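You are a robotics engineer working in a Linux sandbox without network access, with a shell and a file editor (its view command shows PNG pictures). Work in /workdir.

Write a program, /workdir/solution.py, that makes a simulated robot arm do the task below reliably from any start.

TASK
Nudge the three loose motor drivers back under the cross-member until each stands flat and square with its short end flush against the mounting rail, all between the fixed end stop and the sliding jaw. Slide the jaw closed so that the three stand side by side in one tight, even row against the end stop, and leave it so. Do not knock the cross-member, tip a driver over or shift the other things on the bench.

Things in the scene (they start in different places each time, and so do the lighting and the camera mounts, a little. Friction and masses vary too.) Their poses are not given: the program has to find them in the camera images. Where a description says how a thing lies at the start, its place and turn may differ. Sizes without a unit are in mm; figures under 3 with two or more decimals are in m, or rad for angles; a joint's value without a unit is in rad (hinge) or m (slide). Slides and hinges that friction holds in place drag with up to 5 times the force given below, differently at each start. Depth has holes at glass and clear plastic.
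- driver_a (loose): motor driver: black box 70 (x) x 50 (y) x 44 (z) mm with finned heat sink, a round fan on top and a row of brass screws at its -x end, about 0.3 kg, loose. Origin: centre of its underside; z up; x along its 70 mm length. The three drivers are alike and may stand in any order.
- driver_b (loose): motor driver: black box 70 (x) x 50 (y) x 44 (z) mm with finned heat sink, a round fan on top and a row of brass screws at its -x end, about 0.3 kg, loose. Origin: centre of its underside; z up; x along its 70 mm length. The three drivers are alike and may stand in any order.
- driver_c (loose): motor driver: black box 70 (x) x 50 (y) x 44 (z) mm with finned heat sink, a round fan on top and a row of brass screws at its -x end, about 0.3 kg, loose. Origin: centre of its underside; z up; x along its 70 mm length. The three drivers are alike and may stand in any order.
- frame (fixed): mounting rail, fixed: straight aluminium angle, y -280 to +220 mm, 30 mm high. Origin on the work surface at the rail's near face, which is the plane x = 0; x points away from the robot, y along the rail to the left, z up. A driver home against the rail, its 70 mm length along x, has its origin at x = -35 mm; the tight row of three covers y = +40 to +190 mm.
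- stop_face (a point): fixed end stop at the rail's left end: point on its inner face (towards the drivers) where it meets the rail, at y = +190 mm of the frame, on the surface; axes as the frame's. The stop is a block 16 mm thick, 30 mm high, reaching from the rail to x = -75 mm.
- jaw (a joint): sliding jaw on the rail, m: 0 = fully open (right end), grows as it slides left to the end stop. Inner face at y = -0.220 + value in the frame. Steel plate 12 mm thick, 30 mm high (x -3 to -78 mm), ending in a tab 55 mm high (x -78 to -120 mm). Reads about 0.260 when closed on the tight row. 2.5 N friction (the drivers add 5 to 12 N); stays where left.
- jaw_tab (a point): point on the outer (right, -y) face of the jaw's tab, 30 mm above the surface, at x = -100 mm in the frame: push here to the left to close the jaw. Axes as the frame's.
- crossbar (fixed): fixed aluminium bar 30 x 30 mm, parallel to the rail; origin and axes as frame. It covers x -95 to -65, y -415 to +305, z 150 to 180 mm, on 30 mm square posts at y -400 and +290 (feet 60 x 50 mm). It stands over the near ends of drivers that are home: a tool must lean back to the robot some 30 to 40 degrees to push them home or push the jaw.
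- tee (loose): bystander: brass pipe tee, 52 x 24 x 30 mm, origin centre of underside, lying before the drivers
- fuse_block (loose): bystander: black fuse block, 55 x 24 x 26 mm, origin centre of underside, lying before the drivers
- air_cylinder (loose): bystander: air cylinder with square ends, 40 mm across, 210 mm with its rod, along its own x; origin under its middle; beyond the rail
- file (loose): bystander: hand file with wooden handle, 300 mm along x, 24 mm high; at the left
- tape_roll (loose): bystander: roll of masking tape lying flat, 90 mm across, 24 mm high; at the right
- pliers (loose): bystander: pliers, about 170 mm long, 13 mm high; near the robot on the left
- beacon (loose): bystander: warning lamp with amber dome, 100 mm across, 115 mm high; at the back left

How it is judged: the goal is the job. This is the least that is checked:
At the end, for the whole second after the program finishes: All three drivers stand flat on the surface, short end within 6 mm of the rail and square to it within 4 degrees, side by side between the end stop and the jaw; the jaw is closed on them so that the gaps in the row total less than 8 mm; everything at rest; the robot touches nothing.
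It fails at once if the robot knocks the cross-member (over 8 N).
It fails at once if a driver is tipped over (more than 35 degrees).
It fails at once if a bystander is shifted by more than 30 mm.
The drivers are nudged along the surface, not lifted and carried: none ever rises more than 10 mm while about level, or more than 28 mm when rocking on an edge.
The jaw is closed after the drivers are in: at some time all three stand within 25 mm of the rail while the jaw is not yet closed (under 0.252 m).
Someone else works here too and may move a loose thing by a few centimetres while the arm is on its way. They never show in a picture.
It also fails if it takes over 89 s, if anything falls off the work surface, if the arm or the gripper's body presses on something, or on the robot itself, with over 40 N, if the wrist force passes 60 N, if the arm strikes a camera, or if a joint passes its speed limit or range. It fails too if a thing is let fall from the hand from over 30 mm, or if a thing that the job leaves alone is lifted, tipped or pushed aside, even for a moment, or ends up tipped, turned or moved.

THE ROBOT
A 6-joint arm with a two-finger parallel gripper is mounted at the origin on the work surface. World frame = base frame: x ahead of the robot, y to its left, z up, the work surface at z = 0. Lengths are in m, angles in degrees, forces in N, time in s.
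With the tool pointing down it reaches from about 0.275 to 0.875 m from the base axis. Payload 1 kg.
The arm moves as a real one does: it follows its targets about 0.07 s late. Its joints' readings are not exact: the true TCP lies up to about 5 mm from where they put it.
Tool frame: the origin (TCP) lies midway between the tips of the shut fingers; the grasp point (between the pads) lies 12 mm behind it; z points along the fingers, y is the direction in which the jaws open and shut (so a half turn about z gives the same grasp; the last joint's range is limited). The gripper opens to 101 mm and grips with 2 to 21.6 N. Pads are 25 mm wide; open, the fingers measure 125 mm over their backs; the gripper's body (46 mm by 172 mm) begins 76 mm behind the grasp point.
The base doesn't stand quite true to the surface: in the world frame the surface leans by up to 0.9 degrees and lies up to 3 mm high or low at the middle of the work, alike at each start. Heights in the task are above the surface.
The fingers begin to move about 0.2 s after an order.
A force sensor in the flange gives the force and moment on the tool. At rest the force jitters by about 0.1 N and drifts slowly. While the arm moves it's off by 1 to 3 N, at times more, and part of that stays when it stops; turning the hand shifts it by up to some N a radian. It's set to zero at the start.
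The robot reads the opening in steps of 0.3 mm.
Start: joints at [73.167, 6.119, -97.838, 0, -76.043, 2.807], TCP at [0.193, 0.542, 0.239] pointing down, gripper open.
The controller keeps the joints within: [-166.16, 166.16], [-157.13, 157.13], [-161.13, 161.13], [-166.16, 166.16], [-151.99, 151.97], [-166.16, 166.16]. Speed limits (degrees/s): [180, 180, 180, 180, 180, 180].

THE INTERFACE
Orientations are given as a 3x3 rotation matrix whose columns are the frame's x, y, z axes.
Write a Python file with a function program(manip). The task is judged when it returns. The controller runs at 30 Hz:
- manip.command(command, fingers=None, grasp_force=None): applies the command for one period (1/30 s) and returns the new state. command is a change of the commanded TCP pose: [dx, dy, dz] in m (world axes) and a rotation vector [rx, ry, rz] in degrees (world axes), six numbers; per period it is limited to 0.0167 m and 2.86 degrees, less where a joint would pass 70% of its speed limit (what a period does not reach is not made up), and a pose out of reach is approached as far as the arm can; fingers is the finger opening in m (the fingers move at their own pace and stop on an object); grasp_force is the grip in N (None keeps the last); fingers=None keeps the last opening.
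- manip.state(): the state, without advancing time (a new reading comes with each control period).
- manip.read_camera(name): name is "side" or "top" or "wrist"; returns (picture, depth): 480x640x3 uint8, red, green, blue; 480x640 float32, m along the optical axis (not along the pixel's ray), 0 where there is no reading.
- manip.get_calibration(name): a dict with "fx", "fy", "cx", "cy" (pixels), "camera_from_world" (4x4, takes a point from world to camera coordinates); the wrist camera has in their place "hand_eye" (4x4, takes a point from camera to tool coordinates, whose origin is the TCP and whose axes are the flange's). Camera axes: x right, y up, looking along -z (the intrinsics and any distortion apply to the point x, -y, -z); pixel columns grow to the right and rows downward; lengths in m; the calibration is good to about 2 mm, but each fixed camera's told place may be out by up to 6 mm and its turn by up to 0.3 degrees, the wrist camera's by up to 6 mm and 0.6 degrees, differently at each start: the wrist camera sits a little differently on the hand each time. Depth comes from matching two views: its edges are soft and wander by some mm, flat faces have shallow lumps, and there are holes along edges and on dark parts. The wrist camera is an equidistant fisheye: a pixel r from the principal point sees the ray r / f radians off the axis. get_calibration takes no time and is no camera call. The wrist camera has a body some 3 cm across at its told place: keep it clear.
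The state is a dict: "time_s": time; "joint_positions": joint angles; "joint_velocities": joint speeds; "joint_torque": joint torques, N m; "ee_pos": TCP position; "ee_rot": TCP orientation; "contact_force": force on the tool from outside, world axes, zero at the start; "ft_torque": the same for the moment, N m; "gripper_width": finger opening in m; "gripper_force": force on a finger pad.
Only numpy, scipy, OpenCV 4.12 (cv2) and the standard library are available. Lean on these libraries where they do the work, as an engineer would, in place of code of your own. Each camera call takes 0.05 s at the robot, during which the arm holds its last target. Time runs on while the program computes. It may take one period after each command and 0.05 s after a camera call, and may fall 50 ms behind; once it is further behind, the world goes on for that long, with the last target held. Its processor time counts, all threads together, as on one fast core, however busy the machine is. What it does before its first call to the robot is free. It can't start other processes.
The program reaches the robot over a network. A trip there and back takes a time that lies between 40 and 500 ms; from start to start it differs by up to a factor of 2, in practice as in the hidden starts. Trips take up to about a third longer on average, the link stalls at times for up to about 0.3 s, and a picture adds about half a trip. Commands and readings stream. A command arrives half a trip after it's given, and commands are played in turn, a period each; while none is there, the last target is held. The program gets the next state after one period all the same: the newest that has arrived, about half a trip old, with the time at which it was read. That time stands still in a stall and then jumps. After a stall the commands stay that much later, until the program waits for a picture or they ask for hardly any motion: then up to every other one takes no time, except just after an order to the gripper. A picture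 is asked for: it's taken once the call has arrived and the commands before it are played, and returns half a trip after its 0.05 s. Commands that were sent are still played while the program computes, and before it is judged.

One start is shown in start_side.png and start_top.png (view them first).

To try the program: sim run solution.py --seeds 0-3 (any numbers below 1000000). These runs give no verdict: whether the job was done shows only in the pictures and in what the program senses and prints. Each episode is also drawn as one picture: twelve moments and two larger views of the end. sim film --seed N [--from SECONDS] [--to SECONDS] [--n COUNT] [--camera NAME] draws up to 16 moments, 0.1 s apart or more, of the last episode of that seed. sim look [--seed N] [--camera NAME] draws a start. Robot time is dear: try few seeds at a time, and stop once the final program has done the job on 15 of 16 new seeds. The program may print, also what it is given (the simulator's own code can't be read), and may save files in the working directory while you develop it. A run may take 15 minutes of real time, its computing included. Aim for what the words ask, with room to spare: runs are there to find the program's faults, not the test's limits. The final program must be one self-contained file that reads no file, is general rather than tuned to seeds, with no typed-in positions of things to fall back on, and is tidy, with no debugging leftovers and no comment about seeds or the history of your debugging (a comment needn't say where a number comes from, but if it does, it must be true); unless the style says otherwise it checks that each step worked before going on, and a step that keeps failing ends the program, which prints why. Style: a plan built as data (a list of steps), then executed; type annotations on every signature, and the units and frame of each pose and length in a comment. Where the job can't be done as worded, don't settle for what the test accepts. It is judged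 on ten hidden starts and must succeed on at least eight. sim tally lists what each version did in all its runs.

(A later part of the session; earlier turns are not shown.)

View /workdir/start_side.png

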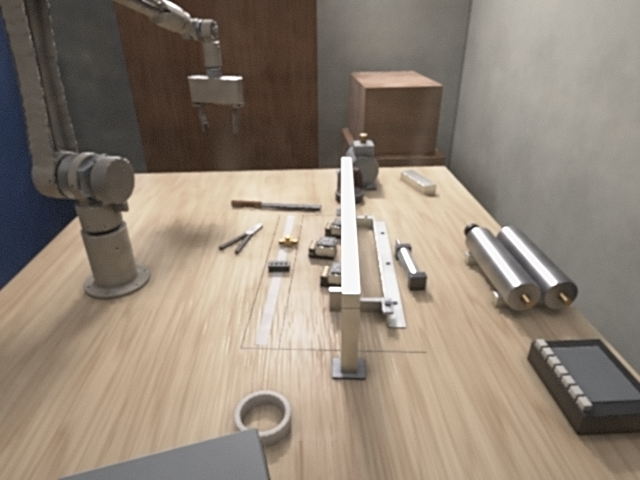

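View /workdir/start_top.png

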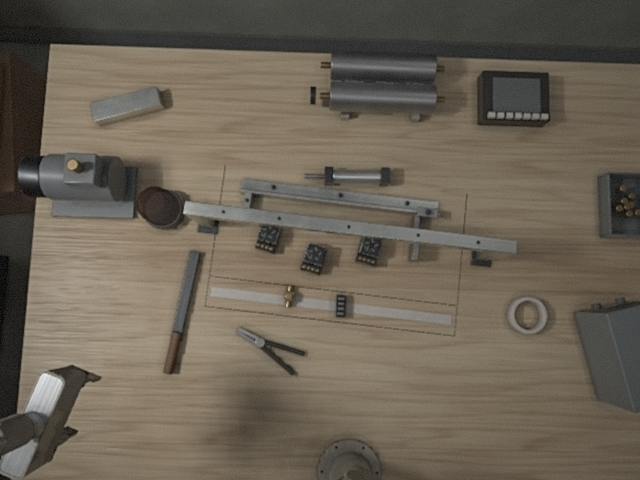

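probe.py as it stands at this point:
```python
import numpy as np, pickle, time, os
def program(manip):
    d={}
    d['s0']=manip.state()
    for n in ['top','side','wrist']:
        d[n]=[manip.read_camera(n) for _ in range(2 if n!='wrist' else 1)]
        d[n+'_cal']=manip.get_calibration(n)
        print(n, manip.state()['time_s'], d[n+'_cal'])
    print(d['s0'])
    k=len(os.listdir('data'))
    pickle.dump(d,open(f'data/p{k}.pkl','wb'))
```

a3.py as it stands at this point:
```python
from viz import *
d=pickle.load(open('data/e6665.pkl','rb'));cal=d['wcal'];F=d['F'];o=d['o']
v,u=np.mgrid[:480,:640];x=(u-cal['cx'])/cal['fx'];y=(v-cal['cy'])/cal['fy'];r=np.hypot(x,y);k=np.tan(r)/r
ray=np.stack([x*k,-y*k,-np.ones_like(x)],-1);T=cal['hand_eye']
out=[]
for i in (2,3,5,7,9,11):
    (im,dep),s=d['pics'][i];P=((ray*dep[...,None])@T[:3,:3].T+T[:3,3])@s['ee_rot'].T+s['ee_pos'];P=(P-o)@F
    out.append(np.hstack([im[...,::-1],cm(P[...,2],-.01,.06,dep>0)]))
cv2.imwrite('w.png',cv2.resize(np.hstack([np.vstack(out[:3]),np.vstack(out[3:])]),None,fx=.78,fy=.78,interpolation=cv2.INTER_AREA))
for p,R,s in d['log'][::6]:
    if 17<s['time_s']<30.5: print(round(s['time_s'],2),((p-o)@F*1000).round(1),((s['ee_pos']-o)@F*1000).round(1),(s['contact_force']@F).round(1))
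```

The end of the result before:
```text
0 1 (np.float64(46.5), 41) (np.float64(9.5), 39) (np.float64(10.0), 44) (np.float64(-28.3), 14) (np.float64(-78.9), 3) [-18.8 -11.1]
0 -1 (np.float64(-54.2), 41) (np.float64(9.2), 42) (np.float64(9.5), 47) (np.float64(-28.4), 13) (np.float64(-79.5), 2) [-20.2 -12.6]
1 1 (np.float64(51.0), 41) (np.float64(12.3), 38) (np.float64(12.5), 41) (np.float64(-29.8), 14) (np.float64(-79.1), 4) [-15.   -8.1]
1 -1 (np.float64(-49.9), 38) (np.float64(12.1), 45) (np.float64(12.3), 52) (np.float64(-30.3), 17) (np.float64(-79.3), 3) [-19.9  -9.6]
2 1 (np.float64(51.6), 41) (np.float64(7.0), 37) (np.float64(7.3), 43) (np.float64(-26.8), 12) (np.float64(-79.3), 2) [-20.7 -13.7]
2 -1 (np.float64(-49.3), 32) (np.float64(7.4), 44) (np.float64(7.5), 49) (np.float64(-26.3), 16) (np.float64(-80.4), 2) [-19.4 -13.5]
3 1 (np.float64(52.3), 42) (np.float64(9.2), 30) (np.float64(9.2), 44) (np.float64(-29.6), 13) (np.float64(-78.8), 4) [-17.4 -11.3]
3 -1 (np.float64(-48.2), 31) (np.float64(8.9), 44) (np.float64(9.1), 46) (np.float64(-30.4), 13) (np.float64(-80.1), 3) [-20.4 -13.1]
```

```bash
cd /workdir; cat > solution.py <<'E'
"""Nudge three motor drivers home against the rail, then close the sliding jaw on them.

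The hand leans back towards the robot, so that it and its camera stay clear of the
cross-member, and pushes with two fingertips, which turns a driver square as it goes.
The top camera finds the fixture and the bystanders; the wrist camera, corrected on the
fingers, measures everything the fingers touch.

Lengths are in m, angles in degrees, forces in N and times in s. Three frames are used:
  world: the robot's base frame.
  rail:  origin on the surface at the rail's near face; x away from the robot, y left, z up.
  tool:  origin at the TCP; z along the fingers, y along their travel, x to the camera's side.
"""
from dataclasses import dataclass, field
from functools import partial
from typing import Any, Callable, Optional, Sequence

import cv2
import numpy as np
from scipy import ndimage
from scipy.optimize import least_squares, linear_sum_assignment

Array = np.ndarray

# The arm. Each link is the offset (m) that follows a joint, in that joint's own frame.
RATE = 30.0                                     # commands per s
JOINT_AXES = np.array([[0, 0, 1], [0, 1, 0], [0, -1, 0], [0, 0, 1], [0, -1, 0], [0, 0, 1]], float)
LINKS = np.array([[0, 0.0126, 0.2654], [0, 0, 0.4095], [0, 0, 0.5468],
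                  [0, -0.0408, 0], [0, 0, 0.3022], [0, 0, 0]])
JOINT_RANGE = np.array([165, 156, 160.6, 165, 150, 165])    # degrees either way
JOINT_SPEED = 100.0                             # degrees/s, the most that is asked of a joint
MIN_WRIST_BEND = 8.0                            # degrees of joint 5, away from the singularity
START_JOINTS = np.array([73.167, 6.119, -97.838, 0, -76.043, 2.807])
# Joint poses (degrees) that take joint 5 through zero while the hand is in the arm's plane.
SWING_JOINTS = np.array([[50, -28, -143, 0, -25, 0], [42, -24, -156, 0, 12, 0]], float)

# The hand (m, tool frame).
FINGER_HALF_WIDTH = 0.0125                      # along x
FINGER_TIP_THICKNESS = 0.007                    # along y, at the tip
FINGER_THICKNESS = 0.012                        # along y, at the thickest
PAD_LEDGE_Z = -0.029                            # rear edge of the pads
PUSH_OPENING = 0.020                            # between the fingers while pushing a driver

# The fixture (m, rail frame).
BAR_X, BAR_Y, BAR_TOP, BAR_LENGTH = -0.080, -0.055, 0.180, 0.720    # centre, top and length
STOP_Y, STOP_END_X = 0.190, -0.075              # the end stop's inner face and near end
JAW_THICKNESS, TAB_END_X, TAB_TOP = 0.012, -0.120, 0.055
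JAW_CLOSED_Y = 0.040                            # the jaw's inner face on the tight row
BYSTANDER_HEIGHT = 0.030                        # of the things that lie before the drivers

# A driver (m, its own frame).
HALF_LENGTH, HALF_WIDTH = 0.035, 0.025
TERMINAL_TOP, FAN_TOP = 0.030, 0.044            # heights of the screw end and of the fan
TERMINAL_END_X = -0.018                         # where the screw end meets the heat sink
FAN_X, FAN_HALF_WIDTH = (-0.011, 0.030), 0.021

# TCP places (m, rail frame).
TRAVEL_X, TRAVEL_Z = -0.140, 0.068              # the line along which the hand changes lanes
HOVER_MIN_X = -0.160                            # the nearest to the robot at that height
PUSH_Z = 0.018                                  # fingertips on a driver's end face
OVER_TERMINAL_Z = 0.046                         # fingertips just above the screws
JAW_PUSH_X, JAW_PUSH_Z = -0.097, 0.026
STAND_OFF = 0.011                               # between fingers and thing before a push
LANE_MARGIN = 0.009                             # between a driver's lane and its neighbours

# Speeds (m/s), force limits (N) and tolerances.
TRAVEL_SPEED, NEAR_SPEED, PUSH_SPEED, JAW_SPEED, CREEP_SPEED = 0.14, 0.07, 0.04, 0.05, 0.008
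BUMP_FORCE, SEAT_FORCE, JAW_FORCE = 12.0, 8.0, 36.0
HOME_GAP, HOME_ANGLE, ROW_SLACK = 0.003, 2.0, 0.003     # m, degrees, m
TIME_LIMIT = 80.0                               # s; no new stroke is begun after this

# The height map on which drivers are sought (m, rail frame).
CELL = 0.002
MAP_ORIGIN = np.array([-0.260, -0.250])
MAP_SHAPE = (140, 240)                          # cells along x and y


class StepFailed(Exception):
    """A step did not have the effect it should; the message says why."""


# ---------------------------------------------------------------------------- geometry

@dataclass(frozen=True)
class Pose:
    """A frame as seen from its parent frame."""
    rot: Array      # 3x3, columns are the frame's axes
    pos: Array      # m, the frame's origin

    def to_parent(self, points: Array) -> Array:
        return points @ self.rot.T + self.pos

    def to_local(self, points: Array) -> Array:
        return (points - self.pos) @ self.rot

    def then(self, child: "Pose") -> "Pose":
        return Pose(self.rot @ child.rot, self.to_parent(child.pos))


@dataclass(frozen=True)
class Driver:
    """Where a driver stands: centre in m and turn in degrees, rail frame."""
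    x: float
    y: float
    yaw: float

    def pose(self) -> Pose:
        return Pose(turn([0, 0, self.yaw]), np.array([self.x, self.y, 0.0]))

    def point(self, along: float, across: float) -> Array:
        """A point of the footprint (m, own frame) in the rail frame (m)."""
        return self.pose().to_parent(np.array([along, across, 0.0]))

    def corners(self, along: float) -> Array:
        """The two edge points (m, rail frame) at a place along its length (m, own frame)."""
        return np.array([self.point(along, side) for side in (-HALF_WIDTH, HALF_WIDTH)])

    def gap(self) -> float:
        """From the middle of the far end to the rail, m."""
        return float(-self.point(HALF_LENGTH, 0)[0])

    def is_home(self) -> bool:
        return self.gap() < HOME_GAP and abs(self.yaw) < HOME_ANGLE

    def __str__(self) -> str:
        return f"{self.gap() * 1000:.1f} mm from the rail at y {self.y * 1000:.0f} mm, turned {self.yaw:.1f} deg"


def turn(vector: Sequence[float]) -> Array:
    """Rotation matrix of a rotation vector in degrees."""
    return cv2.Rodrigues(np.radians(np.asarray(vector, float)))[0]


def turn_between(start: Array, end: Array) -> Array:
    """Rotation vector (degrees, parent axes) that takes one orientation to another."""
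    return np.degrees(cv2.Rodrigues(end @ start.T)[0].ravel())


def lean(height: float) -> float:
    """The hand's lean from the vertical (degrees) with the TCP at a height (m, rail frame).

    The lean keeps the camera off the cross-member. It grows with height to keep the wrist bent.
    """
    return float(np.interp(height, [0.020, TRAVEL_Z], [50.0, 57.0]))


def hand_pose(tcp: Array) -> Pose:
    """The leaning hand with its TCP at a place (m), both in the rail frame."""
    return Pose(turn([0, -lean(tcp[2]), 0]) @ np.diag([1.0, -1.0, -1.0]), np.asarray(tcp, float))


def tip_corner(height: float) -> Array:
    """From the TCP to a fingertip's leading corner (m, rail axes) at a TCP height (m)."""
    return FINGER_HALF_WIDTH * hand_pose(np.array([0, 0, height])).rot[:, 0]


def forward_kinematics(joints: Array) -> tuple[Pose, Array]:
    """Tool pose (m, world) and Jacobian (m and rad per rad) at joint angles in degrees."""
    rot, pos, origins, axes = np.eye(3), np.zeros(3), [], []
    for axis, angle, link in zip(JOINT_AXES, joints, LINKS):
        origins.append(pos)
        axes.append(rot @ axis)
        rot = rot @ turn(axis * angle)
        pos = pos + rot @ link
    jacobian = np.vstack([np.cross(axes, pos - np.array(origins)).T, np.array(axes).T])
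    return Pose(rot @ np.diag([-1.0, -1.0, 1.0]), pos), jacobian


def inverse_kinematics(goal: Pose, near: Array) -> Optional[Array]:
    """Joint angles (degrees) near the given ones for a tool pose (m, world); None if out of reach."""
    joints = near.copy()
    for _ in range(40):
        pose, jacobian = forward_kinematics(joints)
        error = np.r_[goal.pos - pose.pos, np.radians(turn_between(pose.rot, goal.rot))]
        if np.abs(error).max() < 1e-4:
            usable = np.all(np.abs(joints) < JOINT_RANGE) and joints[4] > MIN_WRIST_BEND
            return joints if usable else None
        step = np.degrees(np.linalg.lstsq(jacobian, error, rcond=None)[0])
        joints += step / max(1.0, np.abs(step).max() / 10)
    return None


def ramp(duration: float) -> Array:
    """Share of the way done after each period of a move that takes a time (s) at full speed."""
    cruise = np.ones(max(2, int(np.ceil(duration * RATE))))
    speed = np.convolve(cruise, np.hanning(11)[1:-1])
    return np.cumsum(speed) / speed.sum()


# -------------------------------------------------------------------------- perception

def within(points: Array, *bounds: tuple[float, float]) -> Array:
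    """Mask of the points inside a box, given as (low, high) for x, y and z in their own frame (m)."""
    mask = np.ones(points.shape[:-1], bool)
    for axis, (low, high) in enumerate(bounds):
        mask &= (points[..., axis] > low) & (points[..., axis] < high)
    return mask


def face_position(values: Array, what: str) -> float:
    """The value (m) round which most of the points' coordinates gather."""
    if len(values) < 40:
        raise StepFailed(f"cannot see {what}")
    counts, edges = np.histogram(values, np.arange(values.min() - 0.002, values.max() + 0.002, 0.0002))
    return float(edges[ndimage.gaussian_filter1d(counts.astype(float), 3).argmax()] + 0.0001)


def robust_fit(inputs: Array, values: Array, scale: float) -> Array:
    """Slopes and, last, offset of a linear fit that disregards residuals well over scale (m)."""
    stride = max(1, len(values) // 1500)
    design = np.column_stack([inputs, np.ones(len(values))])[::stride]
    values = values[::stride]
    guess = np.r_[np.zeros(design.shape[1] - 1), np.median(values)]
    return least_squares(lambda fit: design @ fit - values, guess, jac=lambda fit: design.copy(),
                         loss="cauchy", f_scale=scale, x_scale="jac").x


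def surface_pose(points: Array) -> Pose:
    """A frame that lies on the surface, in the frame of the points (m) that are mostly on it."""
    slope_x, slope_y, height = robust_fit(points[:, :2], points[:, 2], 0.002)
    return Pose(turn(np.degrees([slope_y, -slope_x, 0])), np.array([0, 0, height]))


def pixel_rays(calibration: dict[str, Any], fisheye: bool) -> Array:
    """For each pixel, the point (m, camera frame) it sees at a depth of 1 m."""
    rows, columns = np.mgrid[:480, :640]
    x = (columns - calibration["cx"]) / calibration["fx"]
    y = (rows - calibration["cy"]) / calibration["fy"]
    radius = np.maximum(np.hypot(x, y), 1e-9)
    stretch = np.tan(radius) / radius if fisheye else 1.0
    return np.dstack([x * stretch, -y * stretch, -np.ones_like(x)])


def find_fixture(cloud: Array) -> Pose:
    """The rail frame in the world (m), from the cross-member in the top camera's cloud (m, world)."""
    surface = surface_pose(cloud[within(cloud, (0.3, 0.8), (-0.4, 0.4), (-0.025, 0.025))])
    level = surface.to_local(cloud)
    labels, count = ndimage.label(np.abs(level[..., 2] - BAR_TOP) < 0.012)
    for label in np.flatnonzero(np.bincount(labels.ravel())[1:] > 1000) + 1:
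        bar = level[labels == label]
        slope, _ = robust_fit(bar[:, 1], bar[:, 0], 0.02)
        rot = turn([0, 0, -np.degrees(np.arctan(slope))])
        across, along, _ = (bar @ rot).T
        ends = np.percentile(along, [0.1, 99.9])
        if abs(np.ptp(ends) - BAR_LENGTH) < 0.03 and across.std() < 0.015:
            origin = np.array([np.median(across) - BAR_X, ends.mean() - BAR_Y, 0])
            return surface.then(Pose(rot, rot @ origin))
    raise StepFailed(f"none of {count} patches at its height is the cross-member")


def camera_shift(points: Array) -> Array:
    """The shift (m, tool frame) that puts the seen open fingers (m, tool frame) where they are."""
    shifts = []
    for side in ((0.035, 0.070), (-0.070, -0.035)):
        finger = points[within(points, (-0.025, 0.025), side, (-0.045, -0.006))]
        upper = face_position(finger[:, 0], "a finger")
        pad = face_position(finger[finger[:, 2] > -0.022, 1], "a finger's pad")
        ledge = finger[(finger[:, 0] < upper - 0.003) & (finger[:, 2] < -0.020)]
        shifts.append([FINGER_HALF_WIDTH - upper, -pad, PAD_LEDGE_Z - face_position(ledge[:, 2], "a pad's edge")])
    return np.mean(shifts, axis=0)


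def align_to_rail(points: Array) -> Pose:
    """The true rail frame in the estimated one, from the surface and rail among the points (m)."""
    ground = points[within(points, (-0.22, -0.02), (-0.3, 0.25), (-0.02, 0.02))]
    if len(ground) < 1000:
        raise StepFailed("cannot see the surface")
    surface = surface_pose(ground)
    level = surface.to_local(points[within(points, (-0.03, 0.03), (-0.27, 0.17))])
    face = level[(level[:, 2] > 0.006) & (level[:, 2] < 0.022)]
    if len(face) < 200:
        raise StepFailed("cannot see the rail")
    slope, offset = robust_fit(face[:, 1], face[:, 0], 0.001)
    return surface.then(Pose(turn([0, 0, -np.degrees(np.arctan(slope))]), np.array([offset, 0, 0])))


def map_layer(points: Array, low: float, high: float) -> Array:
    """The cells of the height map that hold points (m, rail frame) between two heights (m)."""
    chosen = points[(points[:, 2] > low) & (points[:, 2] < high)]
    cells = np.round((chosen[:, :2] - MAP_ORIGIN) / CELL).astype(int)
    cells = cells[np.all((cells >= 0) & (cells < MAP_SHAPE), axis=1)]
    layer = np.zeros(MAP_SHAPE, np.float32)
    layer[cells[:, 0], cells[:, 1]] = 1
    return cv2.morphologyEx(layer, cv2.MORPH_CLOSE, np.ones((3, 3)))


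def driver_template(yaw: float) -> list[Array]:
    """Weights that a driver at a turn (degrees) gives to the ground, screw-end and fan layers."""
    x, y = np.mgrid[-24:25, -24:25] * CELL
    own = np.dstack([x, y, np.zeros_like(x)]) @ turn([0, 0, yaw])
    body = within(own, (-HALF_LENGTH, HALF_LENGTH), (-HALF_WIDTH, HALF_WIDTH))
    terminal = body & (own[..., 0] < TERMINAL_END_X)
    fan = within(own, FAN_X, (-FAN_HALF_WIDTH, FAN_HALF_WIDTH))
    weights = (-1.0 * body, 1.0 * terminal, 2.0 * fan - body)
    return [(weight / (terminal.sum() + fan.sum())).astype(np.float32) for weight in weights]


TEMPLATES = {yaw: driver_template(yaw) for yaw in range(-52, 53, 4)}


def find_drivers(points: Array) -> list[Driver]:
    """The drivers among the points (m, rail frame), from left to right; they may be partly hidden."""
    layers = [map_layer(points, low, high) for low, high in
              ((-0.010, 0.005), (TERMINAL_TOP - 0.005, TERMINAL_TOP + 0.004), (FAN_TOP - 0.005, FAN_TOP + 0.006))]
    scores = np.array([sum(cv2.filter2D(layer, -1, weight, borderType=cv2.BORDER_CONSTANT)
                           for layer, weight in zip(layers, template)) for template in TEMPLATES.values()])
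    rows, columns = np.indices(MAP_SHAPE)
    drivers = []
    while len(drivers) < 3 and scores.max() > 0.35:
        index, row, column = np.unravel_index(scores.argmax(), scores.shape)
        x, y = MAP_ORIGIN + CELL * np.array([row, column])
        drivers.append(Driver(x, y, list(TEMPLATES)[index]))
        scores[:, np.hypot(rows - row, columns - column) * CELL < 1.7 * HALF_WIDTH] = 0
    return sorted(drivers, key=lambda driver: -driver.y)


def refine_driver(driver: Driver, points: Array) -> Optional[Driver]:
    """The driver fitted to its near end face in the points (m, rail frame); None if that is hidden."""
    low = points[(points[:, 2] > 0.005) & (points[:, 2] < TERMINAL_TOP - 0.005)]
    for band in (0.007, 0.003):
        own = driver.pose().to_local(low)
        face = own[within(own, (-HALF_LENGTH - band, -HALF_LENGTH + band), (-0.020, 0.020))]
        if len(face) < 60 or face[:, 1].std() < 0.005:
            return None
        slope, offset = robust_fit(face[:, 1], face[:, 0], 0.001)
        x, y, _ = driver.point(offset + HALF_LENGTH, 0)
        driver = Driver(x, y, driver.yaw - np.degrees(np.arctan(slope)))
    return driver


def find_jaw(points: Array) -> Optional[float]:
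    """The y of the jaw's inner face from its tab's top among the points (m, rail frame), if seen."""
    tab = points[within(points, (TAB_END_X, -0.080), (-0.250, 0.070), (TAB_TOP - 0.004, TAB_TOP + 0.006))]
    if len(tab) < 20:
        return None
    tab = tab[np.abs(tab[:, 1] - np.median(tab[:, 1])) < JAW_THICKNESS]
    return float(np.percentile(tab[:, 1], [3, 97]).mean() + JAW_THICKNESS / 2) if len(tab) else None


# ----------------------------------------------------------------------------- the arm

class Arm:
    """Streams poses to the robot and keeps track of the commanded one (m, world)."""

    def __init__(self, manip: Any) -> None:
        self.manip = manip
        self.joints = START_JOINTS.copy()       # degrees, at the end of the last move
        self.target = forward_kinematics(self.joints)[0]
        self.opening: Optional[float] = None    # m, between the fingers

    def send(self, pose: Pose) -> dict[str, Any]:
        """Command a tool pose (m, world) for one period."""
        change = np.r_[pose.pos - self.target.pos, turn_between(self.target.rot, pose.rot)]
        self.target = pose
        return self.manip.command(change, fingers=self.opening)

    def hold(self, duration: float) -> None:
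        for _ in range(round(duration * RATE)):
            self.send(self.target)

    def force(self) -> Array:
        """The force on the tool, N, world axes."""
        return np.array(self.manip.state()["contact_force"])

    def resting_pose(self) -> Pose:
        """The tool's pose as read (m, world), once the readings show the arm at its target."""
        for _ in range(int(1.5 * RATE)):
            state = self.send(self.target)
            if np.linalg.norm(state["ee_pos"] - self.target.pos) < 0.0015:
                break
        else:
            self.target = Pose(np.array(state["ee_rot"]), np.array(state["ee_pos"]))
            self.joints = np.array(state["joint_positions"])
        return Pose(np.array(state["ee_rot"]), np.array(state["ee_pos"]))

    def swing(self, joints: Array) -> None:
        """Move straight in joint space to the given angles (degrees)."""
        start = self.joints
        travel = np.linalg.norm(forward_kinematics(joints)[0].pos - self.target.pos)
        for share in ramp(max(np.abs(joints - start).max() / 50, travel / 0.25)):
            self.send(forward_kinematics(start + share * (joints - start))[0])
        self.joints = joints

    def joint_path(self, start: Pose, goal: Pose, joints: Array) -> Optional[Array]:
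        """Joint angles (degrees) at even steps along a line (m, world); None if it leaves the reach."""
        path = [joints]
        for share in np.linspace(0, 1, 2 + int(np.linalg.norm(goal.pos - start.pos) / 0.03))[1:]:
            path.append(inverse_kinematics(self.between(start, goal, share), path[-1]))
            if path[-1] is None:
                return None
        return np.array(path)

    @staticmethod
    def between(start: Pose, goal: Pose, share: float) -> Pose:
        return Pose(turn(share * turn_between(start.rot, goal.rot)) @ start.rot,
                    start.pos + share * (goal.pos - start.pos))

    def move(self, goal: Pose, speed: float, limit: float, tare: Optional[Array] = None) -> bool:
        """Move in a line to a pose (m, world) at a speed (m/s).

        Stops and returns False if the force differs from tare (N, world axes; by default the
        force at the outset) by more than limit (N).
        """
        start = self.target
        path = self.joint_path(start, goal, self.joints)
        if path is None:
            raise StepFailed(f"{goal.pos.round(3)} m is out of the leaning hand's reach")
        tare = self.force() if tare is None else tare
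        joint_time = np.abs(np.diff(path, axis=0)).max() * (len(path) - 1) / JOINT_SPEED
        for share in ramp(max(np.linalg.norm(goal.pos - start.pos) / speed, joint_time)):
            state = self.send(self.between(start, goal, share))
            self.joints = path[round(share * (len(path) - 1))]
            if np.linalg.norm(state["contact_force"] - tare) > limit:
                return False
        return True


# ----------------------------------------------------------------------------- the job

@dataclass
class Stroke:
    """One push: TCP places in m, rail frame."""
    start: Array                        # clear of the driver, reached from above
    path: list[Array]                   # pushed through in turn
    seat: Optional[Array] = None        # then crept towards until the rail is felt


@dataclass
class Scene:
    """What is known of the bench; all but the two frames in m, rail frame."""
    top_rail: Pose                      # the rail frame in the world, as the top camera sees it
    rail: Pose                          # the same, as the arm and its wrist camera find it
    drivers: list[Driver]               # left to right
    jaw_y: float                        # the jaw's inner face
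    clutter: Array = field(default_factory=lambda: np.empty((0, 3)))    # points on bystanders


class Job:
    """The steps of the task. Each checks its result and raises StepFailed if it is wrong."""

    def __init__(self, manip: Any) -> None:
        self.manip = manip
        self.arm = Arm(manip)
        top, wrist = manip.get_calibration("top"), manip.get_calibration("wrist")
        mount = np.linalg.inv(top["camera_from_world"])
        self.top_camera = Pose(mount[:3, :3], mount[:3, 3])                 # m, world
        mount = np.array(wrist["hand_eye"])
        self.wrist_camera = Pose(mount[:3, :3], mount[:3, 3])               # m, tool frame
        self.top_rays, self.wrist_rays = pixel_rays(top, False), pixel_rays(wrist, True)
        self.top_calibration = top
        self.scene: Scene

    # Seeing.

    def top_cloud(self) -> Array:
        """The top camera's points by pixel (m, world); NaN where it has no reading."""
        depth = cv2.medianBlur(self.manip.read_camera("top")[1], 3)
        return self.top_camera.to_parent(self.top_rays * np.where(depth > 0, depth, np.nan)[..., None])

    def wrist_points(self, keep_edges: bool = False) -> Array:
        """The wrist camera's points (m, tool frame), by default without those smeared across edges."""
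        depth = self.manip.read_camera("wrist")[1]
        good = (depth > 0) & (depth < 0.45)
        if not keep_edges:
            good &= cv2.morphologyEx(depth, cv2.MORPH_GRADIENT, np.ones((3, 3))) < 0.035 * depth
        return self.wrist_camera.to_parent(self.wrist_rays[good] * depth[good, None])

    def view(self) -> Array:
        """Align the rail frame to a wrist picture and return its points (m, rail frame)."""
        self.arm.hold(0.2)
        points = self.wrist_points()
        tool = self.arm.resting_pose()
        points = points[(points[:, 2] > 0.003) | (np.abs(points[:, 0]) > 0.028)]     # not the hand
        points = self.scene.rail.to_local(tool.to_parent(points))
        correction = align_to_rail(points)
        self.scene.rail = self.scene.rail.then(correction)
        return correction.to_local(points)

    def look(self) -> set[int]:
        """Update the drivers and the jaw from the wrist camera; returns the drivers it measured."""
        scene, points = self.scene, self.view()
        jaw_y = find_jaw(points)
        scene.jaw_y = scene.jaw_y if jaw_y is None else jaw_y
        seen = [(rough, refine_driver(rough, points)) for rough in find_drivers(points)]
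        if not seen:
            return set()
        distance = np.array([[np.hypot(old.x - new.x, old.y - new.y) for new, _ in seen] for old in scene.drivers])
        measured = set()
        for index, match in zip(*linear_sum_assignment(distance ** 2)):
            rough, fine = seen[match]
            scene.drivers[index] = fine or rough
            if fine:
                measured.add(int(index))
        return measured

    def map_clutter(self, cloud: Array) -> None:
        """Renew the bystanders' points from a top cloud (m, world), except where the arm hides them."""
        scene, calibration = self.scene, self.top_calibration
        cloud = scene.top_rail.to_local(cloud)
        hidden = ndimage.binary_dilation(cloud[..., 2] > 0.050, iterations=5)
        fresh = cloud[~hidden & within(cloud, (-0.330, -0.130), (-0.3, 0.3), (0.012, 0.050))]
        for driver in scene.drivers:
            own = np.abs(driver.pose().to_local(fresh))
            fresh = fresh[(own[:, 0] > HALF_LENGTH + 0.012) | (own[:, 1] > HALF_WIDTH + 0.012)]
        x, y, z = self.top_camera.to_local(scene.top_rail.to_parent(scene.clutter)).T
        rows = (calibration["cy"] + calibration["fy"] * y / z).astype(int)
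        columns = (calibration["cx"] - calibration["fx"] * x / z).astype(int)
        scene.clutter = np.vstack([scene.clutter[hidden[rows, columns]], fresh])

    # Moving; every place is the TCP's, in m, rail frame.

    def tcp(self) -> Array:
        return self.scene.rail.to_local(self.arm.target.pos)

    def world_pose(self, tcp: Sequence[float]) -> Pose:
        return self.scene.rail.then(hand_pose(np.asarray(tcp, float)))

    def go(self, tcp: Sequence[float], speed: float, limit: float = BUMP_FORCE) -> None:
        """Move in a line at a speed (m/s); on a force over limit (N), return and fail."""
        start = self.arm.target
        if not self.arm.move(self.world_pose(tcp), speed, limit):
            way_back = np.linalg.norm(start.pos - self.arm.target.pos)
            self.arm.move(Arm.between(self.arm.target, start, min(1.0, 0.04 / max(way_back, 1e-6))),
                          TRAVEL_SPEED, np.inf)
            raise StepFailed(f"met over {limit:.0f} N on the way to {np.round(tcp, 3)} m")

    def release(self, offset: Sequence[float]) -> None:
        """Move off a thing by an offset (m, rail axes), whatever the force."""
        self.arm.move(self.world_pose(self.tcp() + offset), NEAR_SPEED, np.inf)

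    def rise(self) -> None:
        """Come up from the surface to travelling height."""
        x, y, z = self.tcp()
        if z < OVER_TERMINAL_Z - 0.005 and x < HOVER_MIN_X:
            self.go([x, y, OVER_TERMINAL_Z], TRAVEL_SPEED)
        if z < TRAVEL_Z - 0.005:
            self.go([max(x - 0.015, HOVER_MIN_X), y, TRAVEL_Z], TRAVEL_SPEED)

    def hover(self, x: float, y: float) -> None:
        """Travel above the drivers to a place, or as near to it as is safe at that height."""
        self.rise()
        self.go([np.clip(x, HOVER_MIN_X, TRAVEL_X), y, TRAVEL_Z], TRAVEL_SPEED)

    # Choosing a push.

    def walls(self, index: int) -> tuple[tuple[float, float], tuple[float, float]]:
        """What bounds a driver's lane on the right and left: (near end x, face y), m, rail frame."""
        right, left = (TAB_END_X, self.scene.jaw_y), (STOP_END_X, STOP_Y)
        for number, other in enumerate(self.scene.drivers):
            if number < index and other.gap() < 0.010:
                left = (-2 * HALF_LENGTH, other.y - HALF_WIDTH)
        return right, left

    def candidate_strokes(self, index: int) -> list[Stroke]:
        """The pushes that would bring a driver nearer home, the best first."""
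        driver = self.scene.drivers[index]
        right, left = self.walls(index)
        low, high = right[1] + HALF_WIDTH + LANE_MARGIN, left[1] - HALF_WIDTH - LANE_MARGIN
        lane = float(np.clip(driver.y, low, high)) if driver.gap() > 0.020 and low < high else driver.y
        far = driver.corners(HALF_LENGTH)
        for side, corner, (wall_x, wall_y) in ((-1, far[0], right), (1, far[1], left)):
            overlap = side * (corner[1] - wall_y) + 0.004
            if overlap > 0 and corner[0] < wall_x + 0.004:
                return [self.side_stroke(driver, side, wall_x, overlap + 0.006)]
        return [self.end_stroke(driver, lane), self.heat_sink_stroke(driver)]

    def end_stroke(self, driver: Driver, lane: float) -> Stroke:
        """Push the end face: draw it into the lane (y in m, rail frame), then go straight on."""
        face = driver.point(-HALF_LENGTH, 0)
        lead = tip_corner(PUSH_Z)[0]
        skew = abs(np.sin(np.radians(driver.yaw)))
        beside_tab = self.scene.jaw_y + PUSH_OPENING / 2 + FINGER_THICKNESS + 0.005
        y = max(face[1], beside_tab) if face[0] > TAB_END_X else face[1]
        touch = np.array([face[0] - lead - skew * (PUSH_OPENING / 2 + FINGER_TIP_THICKNESS), y, PUSH_Z])
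        start = touch - [STAND_OFF, 0, 0]
        home_x = -2 * HALF_LENGTH - lead
        room = -driver.corners(HALF_LENGTH)[:, 0].max()
        if room > 0.025 and (abs(driver.yaw) > 5 or abs(lane - y) > 0.004):
            run = room - 0.010
            shift = np.clip(lane - y, -0.4 * run, 0.4 * run)
            bend = touch + [min(run, max(2.5 * abs(shift), 0.010)), shift, 0]
            return Stroke(start, [touch, bend, touch + [run, shift, 0]])
        return Stroke(start, [touch + [room - 0.004, 0, 0]],
                      np.array([home_x + 0.003, y + np.clip(driver.y - face[1], -0.004, 0.004), PUSH_Z]))

    @staticmethod
    def heat_sink_stroke(driver: Driver) -> Stroke:
        """Reach over the screws and push the heat sink, to make room behind the driver."""
        sink = driver.point(FAN_X[0], 0)
        skew = abs(np.sin(np.radians(driver.yaw))) * (PUSH_OPENING / 2 + FINGER_TIP_THICKNESS)
        touch = np.array([sink[0] - skew - 0.002, sink[1], OVER_TERMINAL_Z])
        run = min(0.035, -driver.corners(HALF_LENGTH)[:, 0].max() - 0.015)
        return Stroke(touch - [0.008, 0, 0], [touch + [run, 0, 0]])

    @staticmethod
    def side_stroke(driver: Driver, side: int, wall_x: float, shift: float) -> Stroke:
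        """Push a driver's left (+1) or right (-1) side by shift, short of a wall's end (m, rail frame)."""
        x = min(driver.x + 0.018, wall_x - tip_corner(PUSH_Z)[0] - 0.008)
        widest = max(side * driver.point(along, side * HALF_WIDTH)[1] for along in (-HALF_LENGTH, HALF_LENGTH))
        middle = side * driver.point(0, side * HALF_WIDTH)[1]
        hand = PUSH_OPENING / 2 + FINGER_TIP_THICKNESS
        return Stroke(np.array([x, side * (widest + hand + STAND_OFF), PUSH_Z]),
                      [np.array([x, side * (middle + hand - shift), PUSH_Z])])

    def is_clear(self, tcp: Array, index: int) -> bool:
        """Whether the fingers at a place miss the bystanders, the jaw and all drivers but one."""
        scene = self.scene
        outline = np.array([[along, across, FAN_TOP] for along in np.linspace(-HALF_LENGTH, HALF_LENGTH, 8)
                            for across in np.linspace(-HALF_WIDTH, HALF_WIDTH, 6)])
        tab = np.array([[x, scene.jaw_y - back, TAB_TOP] for x in np.linspace(TAB_END_X, 0, 13)
                        for back in (0, JAW_THICKNESS)])
        clutter = np.column_stack([scene.clutter[:, :2], np.maximum(scene.clutter[:, 2], BYSTANDER_HEIGHT)])
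        others = [other.pose().to_parent(outline) for number, other in enumerate(scene.drivers) if number != index]
        tops = np.vstack([clutter, tab, *others]) - tcp
        lead, _, drop = tip_corner(tcp[2])
        beside = np.abs(tops[:, 1]) < PUSH_OPENING / 2 + FINGER_THICKNESS + 0.004
        underside = -drop + np.maximum(0, -lead - 0.003 - tops[:, 0]) / np.tan(np.radians(lean(tcp[2])))
        return not np.any(beside & (tops[:, 0] < lead + 0.003) & (tops[:, 2] > underside - 0.003))

    def choose_stroke(self, index: int) -> Stroke:
        """The best push whose start the fingers can reach without touching anything."""
        for stroke in self.candidate_strokes(index):
            x, y, _ = stroke.start
            places = ([np.clip(x, HOVER_MIN_X, TRAVEL_X), y, TRAVEL_Z], [x, y, OVER_TERMINAL_Z], stroke.start)
            poses, joints = [self.world_pose(place) for place in places], self.arm.joints
            for start, goal in zip([self.arm.target] + poses, poses):
                path = self.arm.joint_path(start, goal, joints)
                if path is None:
                    break
                joints = path[-1]
            else:
                if self.is_clear(stroke.start, index):
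                    return stroke
        raise StepFailed(f"no room or no reach to push the driver {self.scene.drivers[index]}")

    def push(self, stroke: Stroke) -> None:
        """Carry out a stroke from its start and draw back a little."""
        tare = self.arm.force()
        for place in stroke.path:
            self.go(place, PUSH_SPEED)
        if stroke.seat is not None:
            self.arm.move(self.world_pose(stroke.seat), CREEP_SPEED, SEAT_FORCE, tare)
            self.arm.hold(0.1)
        direction = self.tcp() - stroke.start
        back = STAND_OFF + (0.003 if stroke.seat is not None else 0.0)
        self.release(-back * direction / np.linalg.norm(direction))

    def check_time(self) -> None:
        if self.manip.state()["time_s"] > TIME_LIMIT:
            raise StepFailed("time has run out")

    # The steps.

    def survey(self) -> None:
        """Find the fixture, drivers, jaw and bystanders from above."""
        cloud = self.top_cloud()
        rail = find_fixture(cloud)
        points = rail.to_local(cloud[np.isfinite(cloud[..., 2])])
        drivers = find_drivers(points)
        if len(drivers) != 3:
            raise StepFailed(f"found {len(drivers)} drivers, not 3")
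        tab = points[within(points, (TAB_END_X, TAB_END_X + 0.025), (-0.260, drivers[-1].y - HALF_WIDTH - 0.010),
                            (0.035, TAB_TOP + 0.010))]
        if len(tab) < 8:
            raise StepFailed("cannot see the jaw")
        self.scene = Scene(rail, rail, drivers, float(np.median(tab[:, 1])) + JAW_THICKNESS / 2)
        self.map_clutter(cloud)

    def calibrate_wrist_camera(self) -> None:
        """Correct the wrist camera's told place by where it sees the fingers."""
        shift = camera_shift(self.wrist_points(keep_edges=True))
        if np.linalg.norm(shift) > 0.014:
            raise StepFailed(f"the fingers appear {shift.round(4)} m from their place")
        self.wrist_camera = Pose(self.wrist_camera.rot, self.wrist_camera.pos + shift)

    def lean_in(self) -> None:
        """Swing from the start pose to the leaning pose before the fixture."""
        goal = self.world_pose([TRAVEL_X - 0.010, 0.070, TRAVEL_Z + 0.010])
        joints = inverse_kinematics(goal, np.array([15.0, -10, -150, 25, 20, -20]))
        if joints is None:
            raise StepFailed("the fixture is out of the leaning hand's reach")
        self.arm.opening = PUSH_OPENING
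        for waypoint in (*SWING_JOINTS, joints):
            self.arm.swing(waypoint)
        self.arm.resting_pose()
        reached = self.manip.state()["joint_positions"]
        if np.abs(reached - joints).max() > 10:
            raise StepFailed(f"the arm came to joint angles {np.round(reached)}, not {np.round(joints)}")

    def register(self) -> None:
        """Fix the rail frame for the arm from a close view of the surface, rail and end stop."""
        points = self.view()
        face = points[within(points, (STOP_END_X + 0.005, -0.008), (STOP_Y - 0.022, STOP_Y + 0.022), (0.005, 0.025))]
        shift = face_position(face[:, 1], "the end stop") - STOP_Y
        self.scene.rail = self.scene.rail.then(Pose(np.eye(3), np.array([0, shift, 0])))

    def seat_driver(self, index: int) -> None:
        """Look and push in turn until a driver is seen flush and square at the rail."""
        self.arm.opening = PUSH_OPENING
        self.map_clutter(self.top_cloud())
        driver = self.scene.drivers[index]
        self.hover(driver.x - HALF_LENGTH - 0.020, driver.y)
        for _ in range(10):
            measured = index in self.look()
            if measured and self.scene.drivers[index].is_home():
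                return
            self.check_time()
            stroke = self.choose_stroke(index)
            offset = stroke.start - self.tcp()
            if abs(offset[2]) < 0.005 and abs(offset[1]) < 0.012 and -STAND_OFF < offset[0] < 0.020:
                if abs(offset[1]) > 0.001:
                    self.go(stroke.start, NEAR_SPEED)
                self.push(stroke)
            elif self.tcp()[2] > TRAVEL_Z - 0.005 and abs(offset[1]) < 0.020:
                self.go([*stroke.start[:2], OVER_TERMINAL_Z + (0.012 if stroke.start[0] > TRAVEL_X else 0)], NEAR_SPEED)
                self.go(stroke.start, NEAR_SPEED)
            else:
                self.hover(*stroke.start[:2])
        raise StepFailed(f"the driver is still {self.scene.drivers[index]}")

    def confirm_drivers(self) -> None:
        """Make sure that all three are home before the jaw moves."""
        self.hover(TRAVEL_X, float(np.mean([driver.y for driver in self.scene.drivers])))
        self.look()
        strays = [index for index, driver in enumerate(self.scene.drivers)
                  if driver.gap() > 2 * HOME_GAP or abs(driver.yaw) > 2 * HOME_ANGLE]
        for index in strays:
            self.seat_driver(index)

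    def close_jaw(self) -> None:
        """Push the jaw's tab to the left until the row is tight."""
        scene = self.scene
        behind = JAW_THICKNESS + FINGER_TIP_THICKNESS + 0.002       # m, from the TCP to the inner face
        self.check_time()
        self.arm.opening = 0.0
        self.hover(TRAVEL_X, scene.jaw_y - behind - 0.020)
        jaw_y = find_jaw(self.view())
        if jaw_y is None:
            raise StepFailed("cannot see the jaw's tab")
        self.go([JAW_PUSH_X, jaw_y - behind - STAND_OFF - 0.003, JAW_PUSH_Z], NEAR_SPEED)
        tare = self.arm.force()
        if jaw_y < JAW_CLOSED_Y - 0.010:
            self.go([JAW_PUSH_X, JAW_CLOSED_Y - behind - 0.004, JAW_PUSH_Z], JAW_SPEED, JAW_FORCE)
        self.arm.move(self.world_pose([JAW_PUSH_X, JAW_CLOSED_Y - behind + 0.010, JAW_PUSH_Z]), CREEP_SPEED,
                      JAW_FORCE - 10, tare)
        self.arm.hold(0.2)
        self.release([0, -0.025, 0])
        self.go([TRAVEL_X, self.tcp()[1], TRAVEL_Z], TRAVEL_SPEED)
        scene.jaw_y = JAW_CLOSED_Y

    def check_row(self) -> None:
        """Measure the finished row; mend it if need be, and fail so that it is measured again."""
        scene = self.scene
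        self.hover(TRAVEL_X, JAW_CLOSED_Y + HALF_WIDTH)
        measured = self.look()
        slack = JAW_CLOSED_Y - scene.jaw_y
        for driver in scene.drivers:
            print(f"  driver {driver}")
        print(f"  slack in the row {slack * 1000:.1f} mm")
        if len(measured) < 3:
            raise StepFailed("cannot measure all three drivers")
        strays = [index for index, driver in enumerate(scene.drivers) if not driver.is_home()]
        for index in strays:
            self.seat_driver(index)
        if slack > ROW_SLACK:
            self.close_jaw()
        if strays or slack > ROW_SLACK:
            raise StepFailed("the row was not tight and even")


@dataclass(frozen=True)
class Step:
    name: str
    action: Callable[[], None]
    tries: int


def build_plan(job: Job) -> list[Step]:
    return [
        Step("survey the bench", job.survey, 3),
        Step("calibrate the wrist camera", job.calibrate_wrist_camera, 3),
        Step("lean in", job.lean_in, 1),
        Step("register the fixture", job.register, 3),
        *[Step(f"seat the {place} driver", partial(job.seat_driver, index), 3)
          for index, place in enumerate(("left", "middle", "right"))],
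        Step("confirm the drivers", job.confirm_drivers, 2),
        Step("close the jaw", job.close_jaw, 2),
        Step("check the row", job.check_row, 4),
    ]


def execute(plan: list[Step], manip: Any) -> bool:
    """Run the steps in turn; a step that fails all its tries ends the run."""
    for step in plan:
        for attempt in range(1, step.tries + 1):
            try:
                step.action()
            except StepFailed as failure:
                print(f"{step.name}: try {attempt} of {step.tries} failed: {failure}")
            else:
                print(f"{step.name}: done at {manip.state()['time_s']:.1f} s")
                break
        else:
            print(f"stopped: could not {step.name}")
            return False
    return True


def program(manip: Any) -> None:
    job = Job(manip)
    if execute(build_plan(job), manip):
        print("the row is closed")
    job.arm.hold(0.3)
E
cat > devtail.py <<'E'

import pickle as _pk
class _Rec:
    def __init__(s,m): s.m=m; s.log=[]; s.pics=[]; s.job=None
    def command(s,c,**k):
        st=s.m.command(c,**k); j=s.job
        s.log.append((j.arm.target.pos,st,(j.scene.rail.rot,j.scene.rail.pos) if hasattr(j,'scene') else None)); return st
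    def state(s): return s.m.state()
    def get_calibration(s,n): return s.m.get_calibration(n)
    def read_camera(s,n):
        r=s.m.read_camera(n); s.pics.append((n,r[0],r[1],s.m.state())); return r
_look=Job.look
def _l(self):
    m=_look(self); print(f"   t={self.manip.state()['time_s']:.1f} tcp",(self.tcp()*1000).round(),' | '.join(f"{'*' if i in m else ' '}{d.gap()*1000:.1f} {d.y*1000:.0f} {d.yaw:.1f}" for i,d in enumerate(self.scene.drivers)),f"jaw {self.scene.jaw_y*1000:.1f}"); return m
Job.look=_l
HOOK=None
def program(manip):
    r=_Rec(manip); job=Job(r); r.job=job; w0=job.wrist_camera.pos
    plan=build_plan(job)
    def info():
        print('   top',job.scene.rail.pos.round(3),round(np.degrees(job.scene.rail.rot[1,0]),1),' | '.join(f"{d.gap()*1000:.1f} {d.y*1000:.0f} {d.yaw:.1f}" for d in job.scene.drivers),f"jaw {job.scene.jaw_y*1000:.1f}",'cam',((job.wrist_camera.pos-w0)*1000).round(1),'trip',round(r.state()['time_s'],2))
    plan.insert(2,Step('info',info,1))
    if HOOK: plan=HOOK(job,plan)
    try: print('OK' if execute(plan,r) else 'FAILED'); job.arm.hold(.3); r.read_camera('top')
    finally:
        t=job.scene.top_rail; n=f'data/r{int(t.pos[0]*1e4)}_{int(abs(t.pos[1])*1e4)}.pkl'; print(n,'rail shift',(t.to_local(job.scene.rail.pos)*1000).round(1))
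        _pk.dump(dict(log=r.log,pics=r.pics,wcam=(job.wrist_camera.rot,job.wrist_camera.pos),top=(t.rot,t.pos),tcal=r.get_calibration('top'),wcal=r.get_calibration('wrist')),open(n,'wb'))
E
cat > off.py <<'E'
from solution import *
import pickle,time
class M:
    def __init__(s,d): s.d=d
    def get_calibration(s,n): return s.d[n+'_cal']
    def read_camera(s,n): return s.d[n][0]
for k in range(4):
    j=Job(M(pickle.load(open(f'data/p{k}.pkl','rb'))));w=j.wrist_camera.pos;t=time.process_time();j.survey();j.calibrate_wrist_camera()
    print(round(time.process_time()-t,2),j.scene.rail.pos.round(4),[str(d) for d in j.scene.drivers],j.scene.jaw_y,len(j.scene.clutter),(j.wrist_camera.pos-w).round(4))
d=pickle.load(open('data/e6665.pkl','rb'))
class M2:
    def get_calibration(s,n): return d[n[0]+'cal']
    def read_camera(s,n): return d['top'] if n=='top' else d['pics'][s.i][0]
    def command(s,*a,**k): return d['pics'][s.i][1]
m=M2();m.i=0;j=Job(m);j.survey();j.calibrate_wrist_camera();m.i=3;j.register()
for m.i in range(1,12):
    t=time.process_time();r=j.look();print(m.i,round(time.process_time()-t,2),r,' | '.join(f"{d.gap()*1000:.1f} {d.y*1000:.0f} {d.yaw:.1f}" for d in j.scene.drivers),round(j.scene.jaw_y*1000,1),(j.scene.rail.to_local(d['pics'][m.i][1]['ee_pos'])*1000).round(1))
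E
OMP_NUM_THREADS=1 python3 off.py
```

```text
0.84 [ 0.6664 -0.0062 -0.0017] ['79.0 mm from the rail at y 114 mm, turned 0.0 deg', '93.0 mm from the rail at y 16 mm, turned 0.0 deg', '105.3 mm from the rail at y -120 mm, turned -8.0 deg'] -0.21226438952416332 355 [ 0.0031  0.0039 -0.0006]
0.67 [ 0.6471  0.0029 -0.001 ] ['73.0 mm from the rail at y 116 mm, turned 0.0 deg', '91.1 mm from the rail at y 8 mm, turned 20.0 deg', '97.3 mm from the rail at y -112 mm, turned -8.0 deg'] -0.18551439504645578 480 [ 0.0003 -0.0005  0.0012]
0.64 [ 0.6591 -0.0785  0.0048] ['97.8 mm from the rail at y 132 mm, turned -12.0 deg', '89.3 mm from the rail at y 10 mm, turned 8.0 deg', '57.0 mm from the rail at y -112 mm, turned 0.0 deg'] -0.21530106359027154 513 [ 0.0053 -0.0012 -0.0024]
0.67 [ 6.639e-01 -4.860e-02  5.000e-04] ['85.1 mm from the rail at y 142 mm, turned -20.0 deg', '65.8 mm from the rail at y -8 mm, turned -12.0 deg', '67.0 mm from the rail at y -116 mm, turned 0.0 deg'] -0.2161529033957337 504 [ 0.0035 -0.002   0.0011]
1 0.59 {0, 1} 84.7 114 0.6 | 96.2 14 -2.3 | 105.3 -120 -8.0 -212.3 [-154.1  133.2   75. ]
2 0.47 {0, 1} 84.4 114 2.0 | 96.6 14 -1.7 | 105.3 -120 -8.0 -212.3 [-144.1  119.7   75.7]
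3 0.47 {0, 1, 2} 84.5 114 1.3 | 96.5 14 -1.8 | 107.6 -120 -10.1 -211.3 [-144.3   23.8   75.3]
4 0.46 {0, 1, 2} 84.6 114 1.3 | 96.5 14 -1.8 | 107.8 -120 -9.1 -212.0 [-145.7 -110.1   73.9]
5 0.48 set() 84.6 114 1.3 | 96.5 14 -1.8 | 107.3 -122 -8.0 -214.0 [-146.4 -246.1   73.5]
6 0.48 {0, 1, 2} 84.5 114 1.5 | 96.5 14 -2.4 | 107.8 -120 -9.9 -210.2 [-194.7   24.7   74.6]
7 0.51 {0, 1, 2} 84.4 114 1.6 | 96.6 14 -2.0 | 107.8 -120 -9.4 -209.6 [-193.4   24.5   22.2]
8 0.51 {1} 84.4 114 1.6 | 24.1 16 1.7 | 107.8 -120 -9.4 -209.6 [-99.7  23.9  21.8]
9 0.43 {1} 84.4 114 1.6 | -0.1 16 0.9 | 107.8 -120 -9.4 -209.6 [-74.6  24.3  21.4]
10 0.45 {1} 84.4 114 1.6 | -0.1 16 0.4 | 107.8 -120 -9.4 -209.6 [-114.6   24.    30.2]
11 0.65 {0, 1, 2} 84.6 114 1.8 | 0.1 16 0.6 | 107.6 -120 -10.2 -211.1 [-144.9   23.9   74.9]
```

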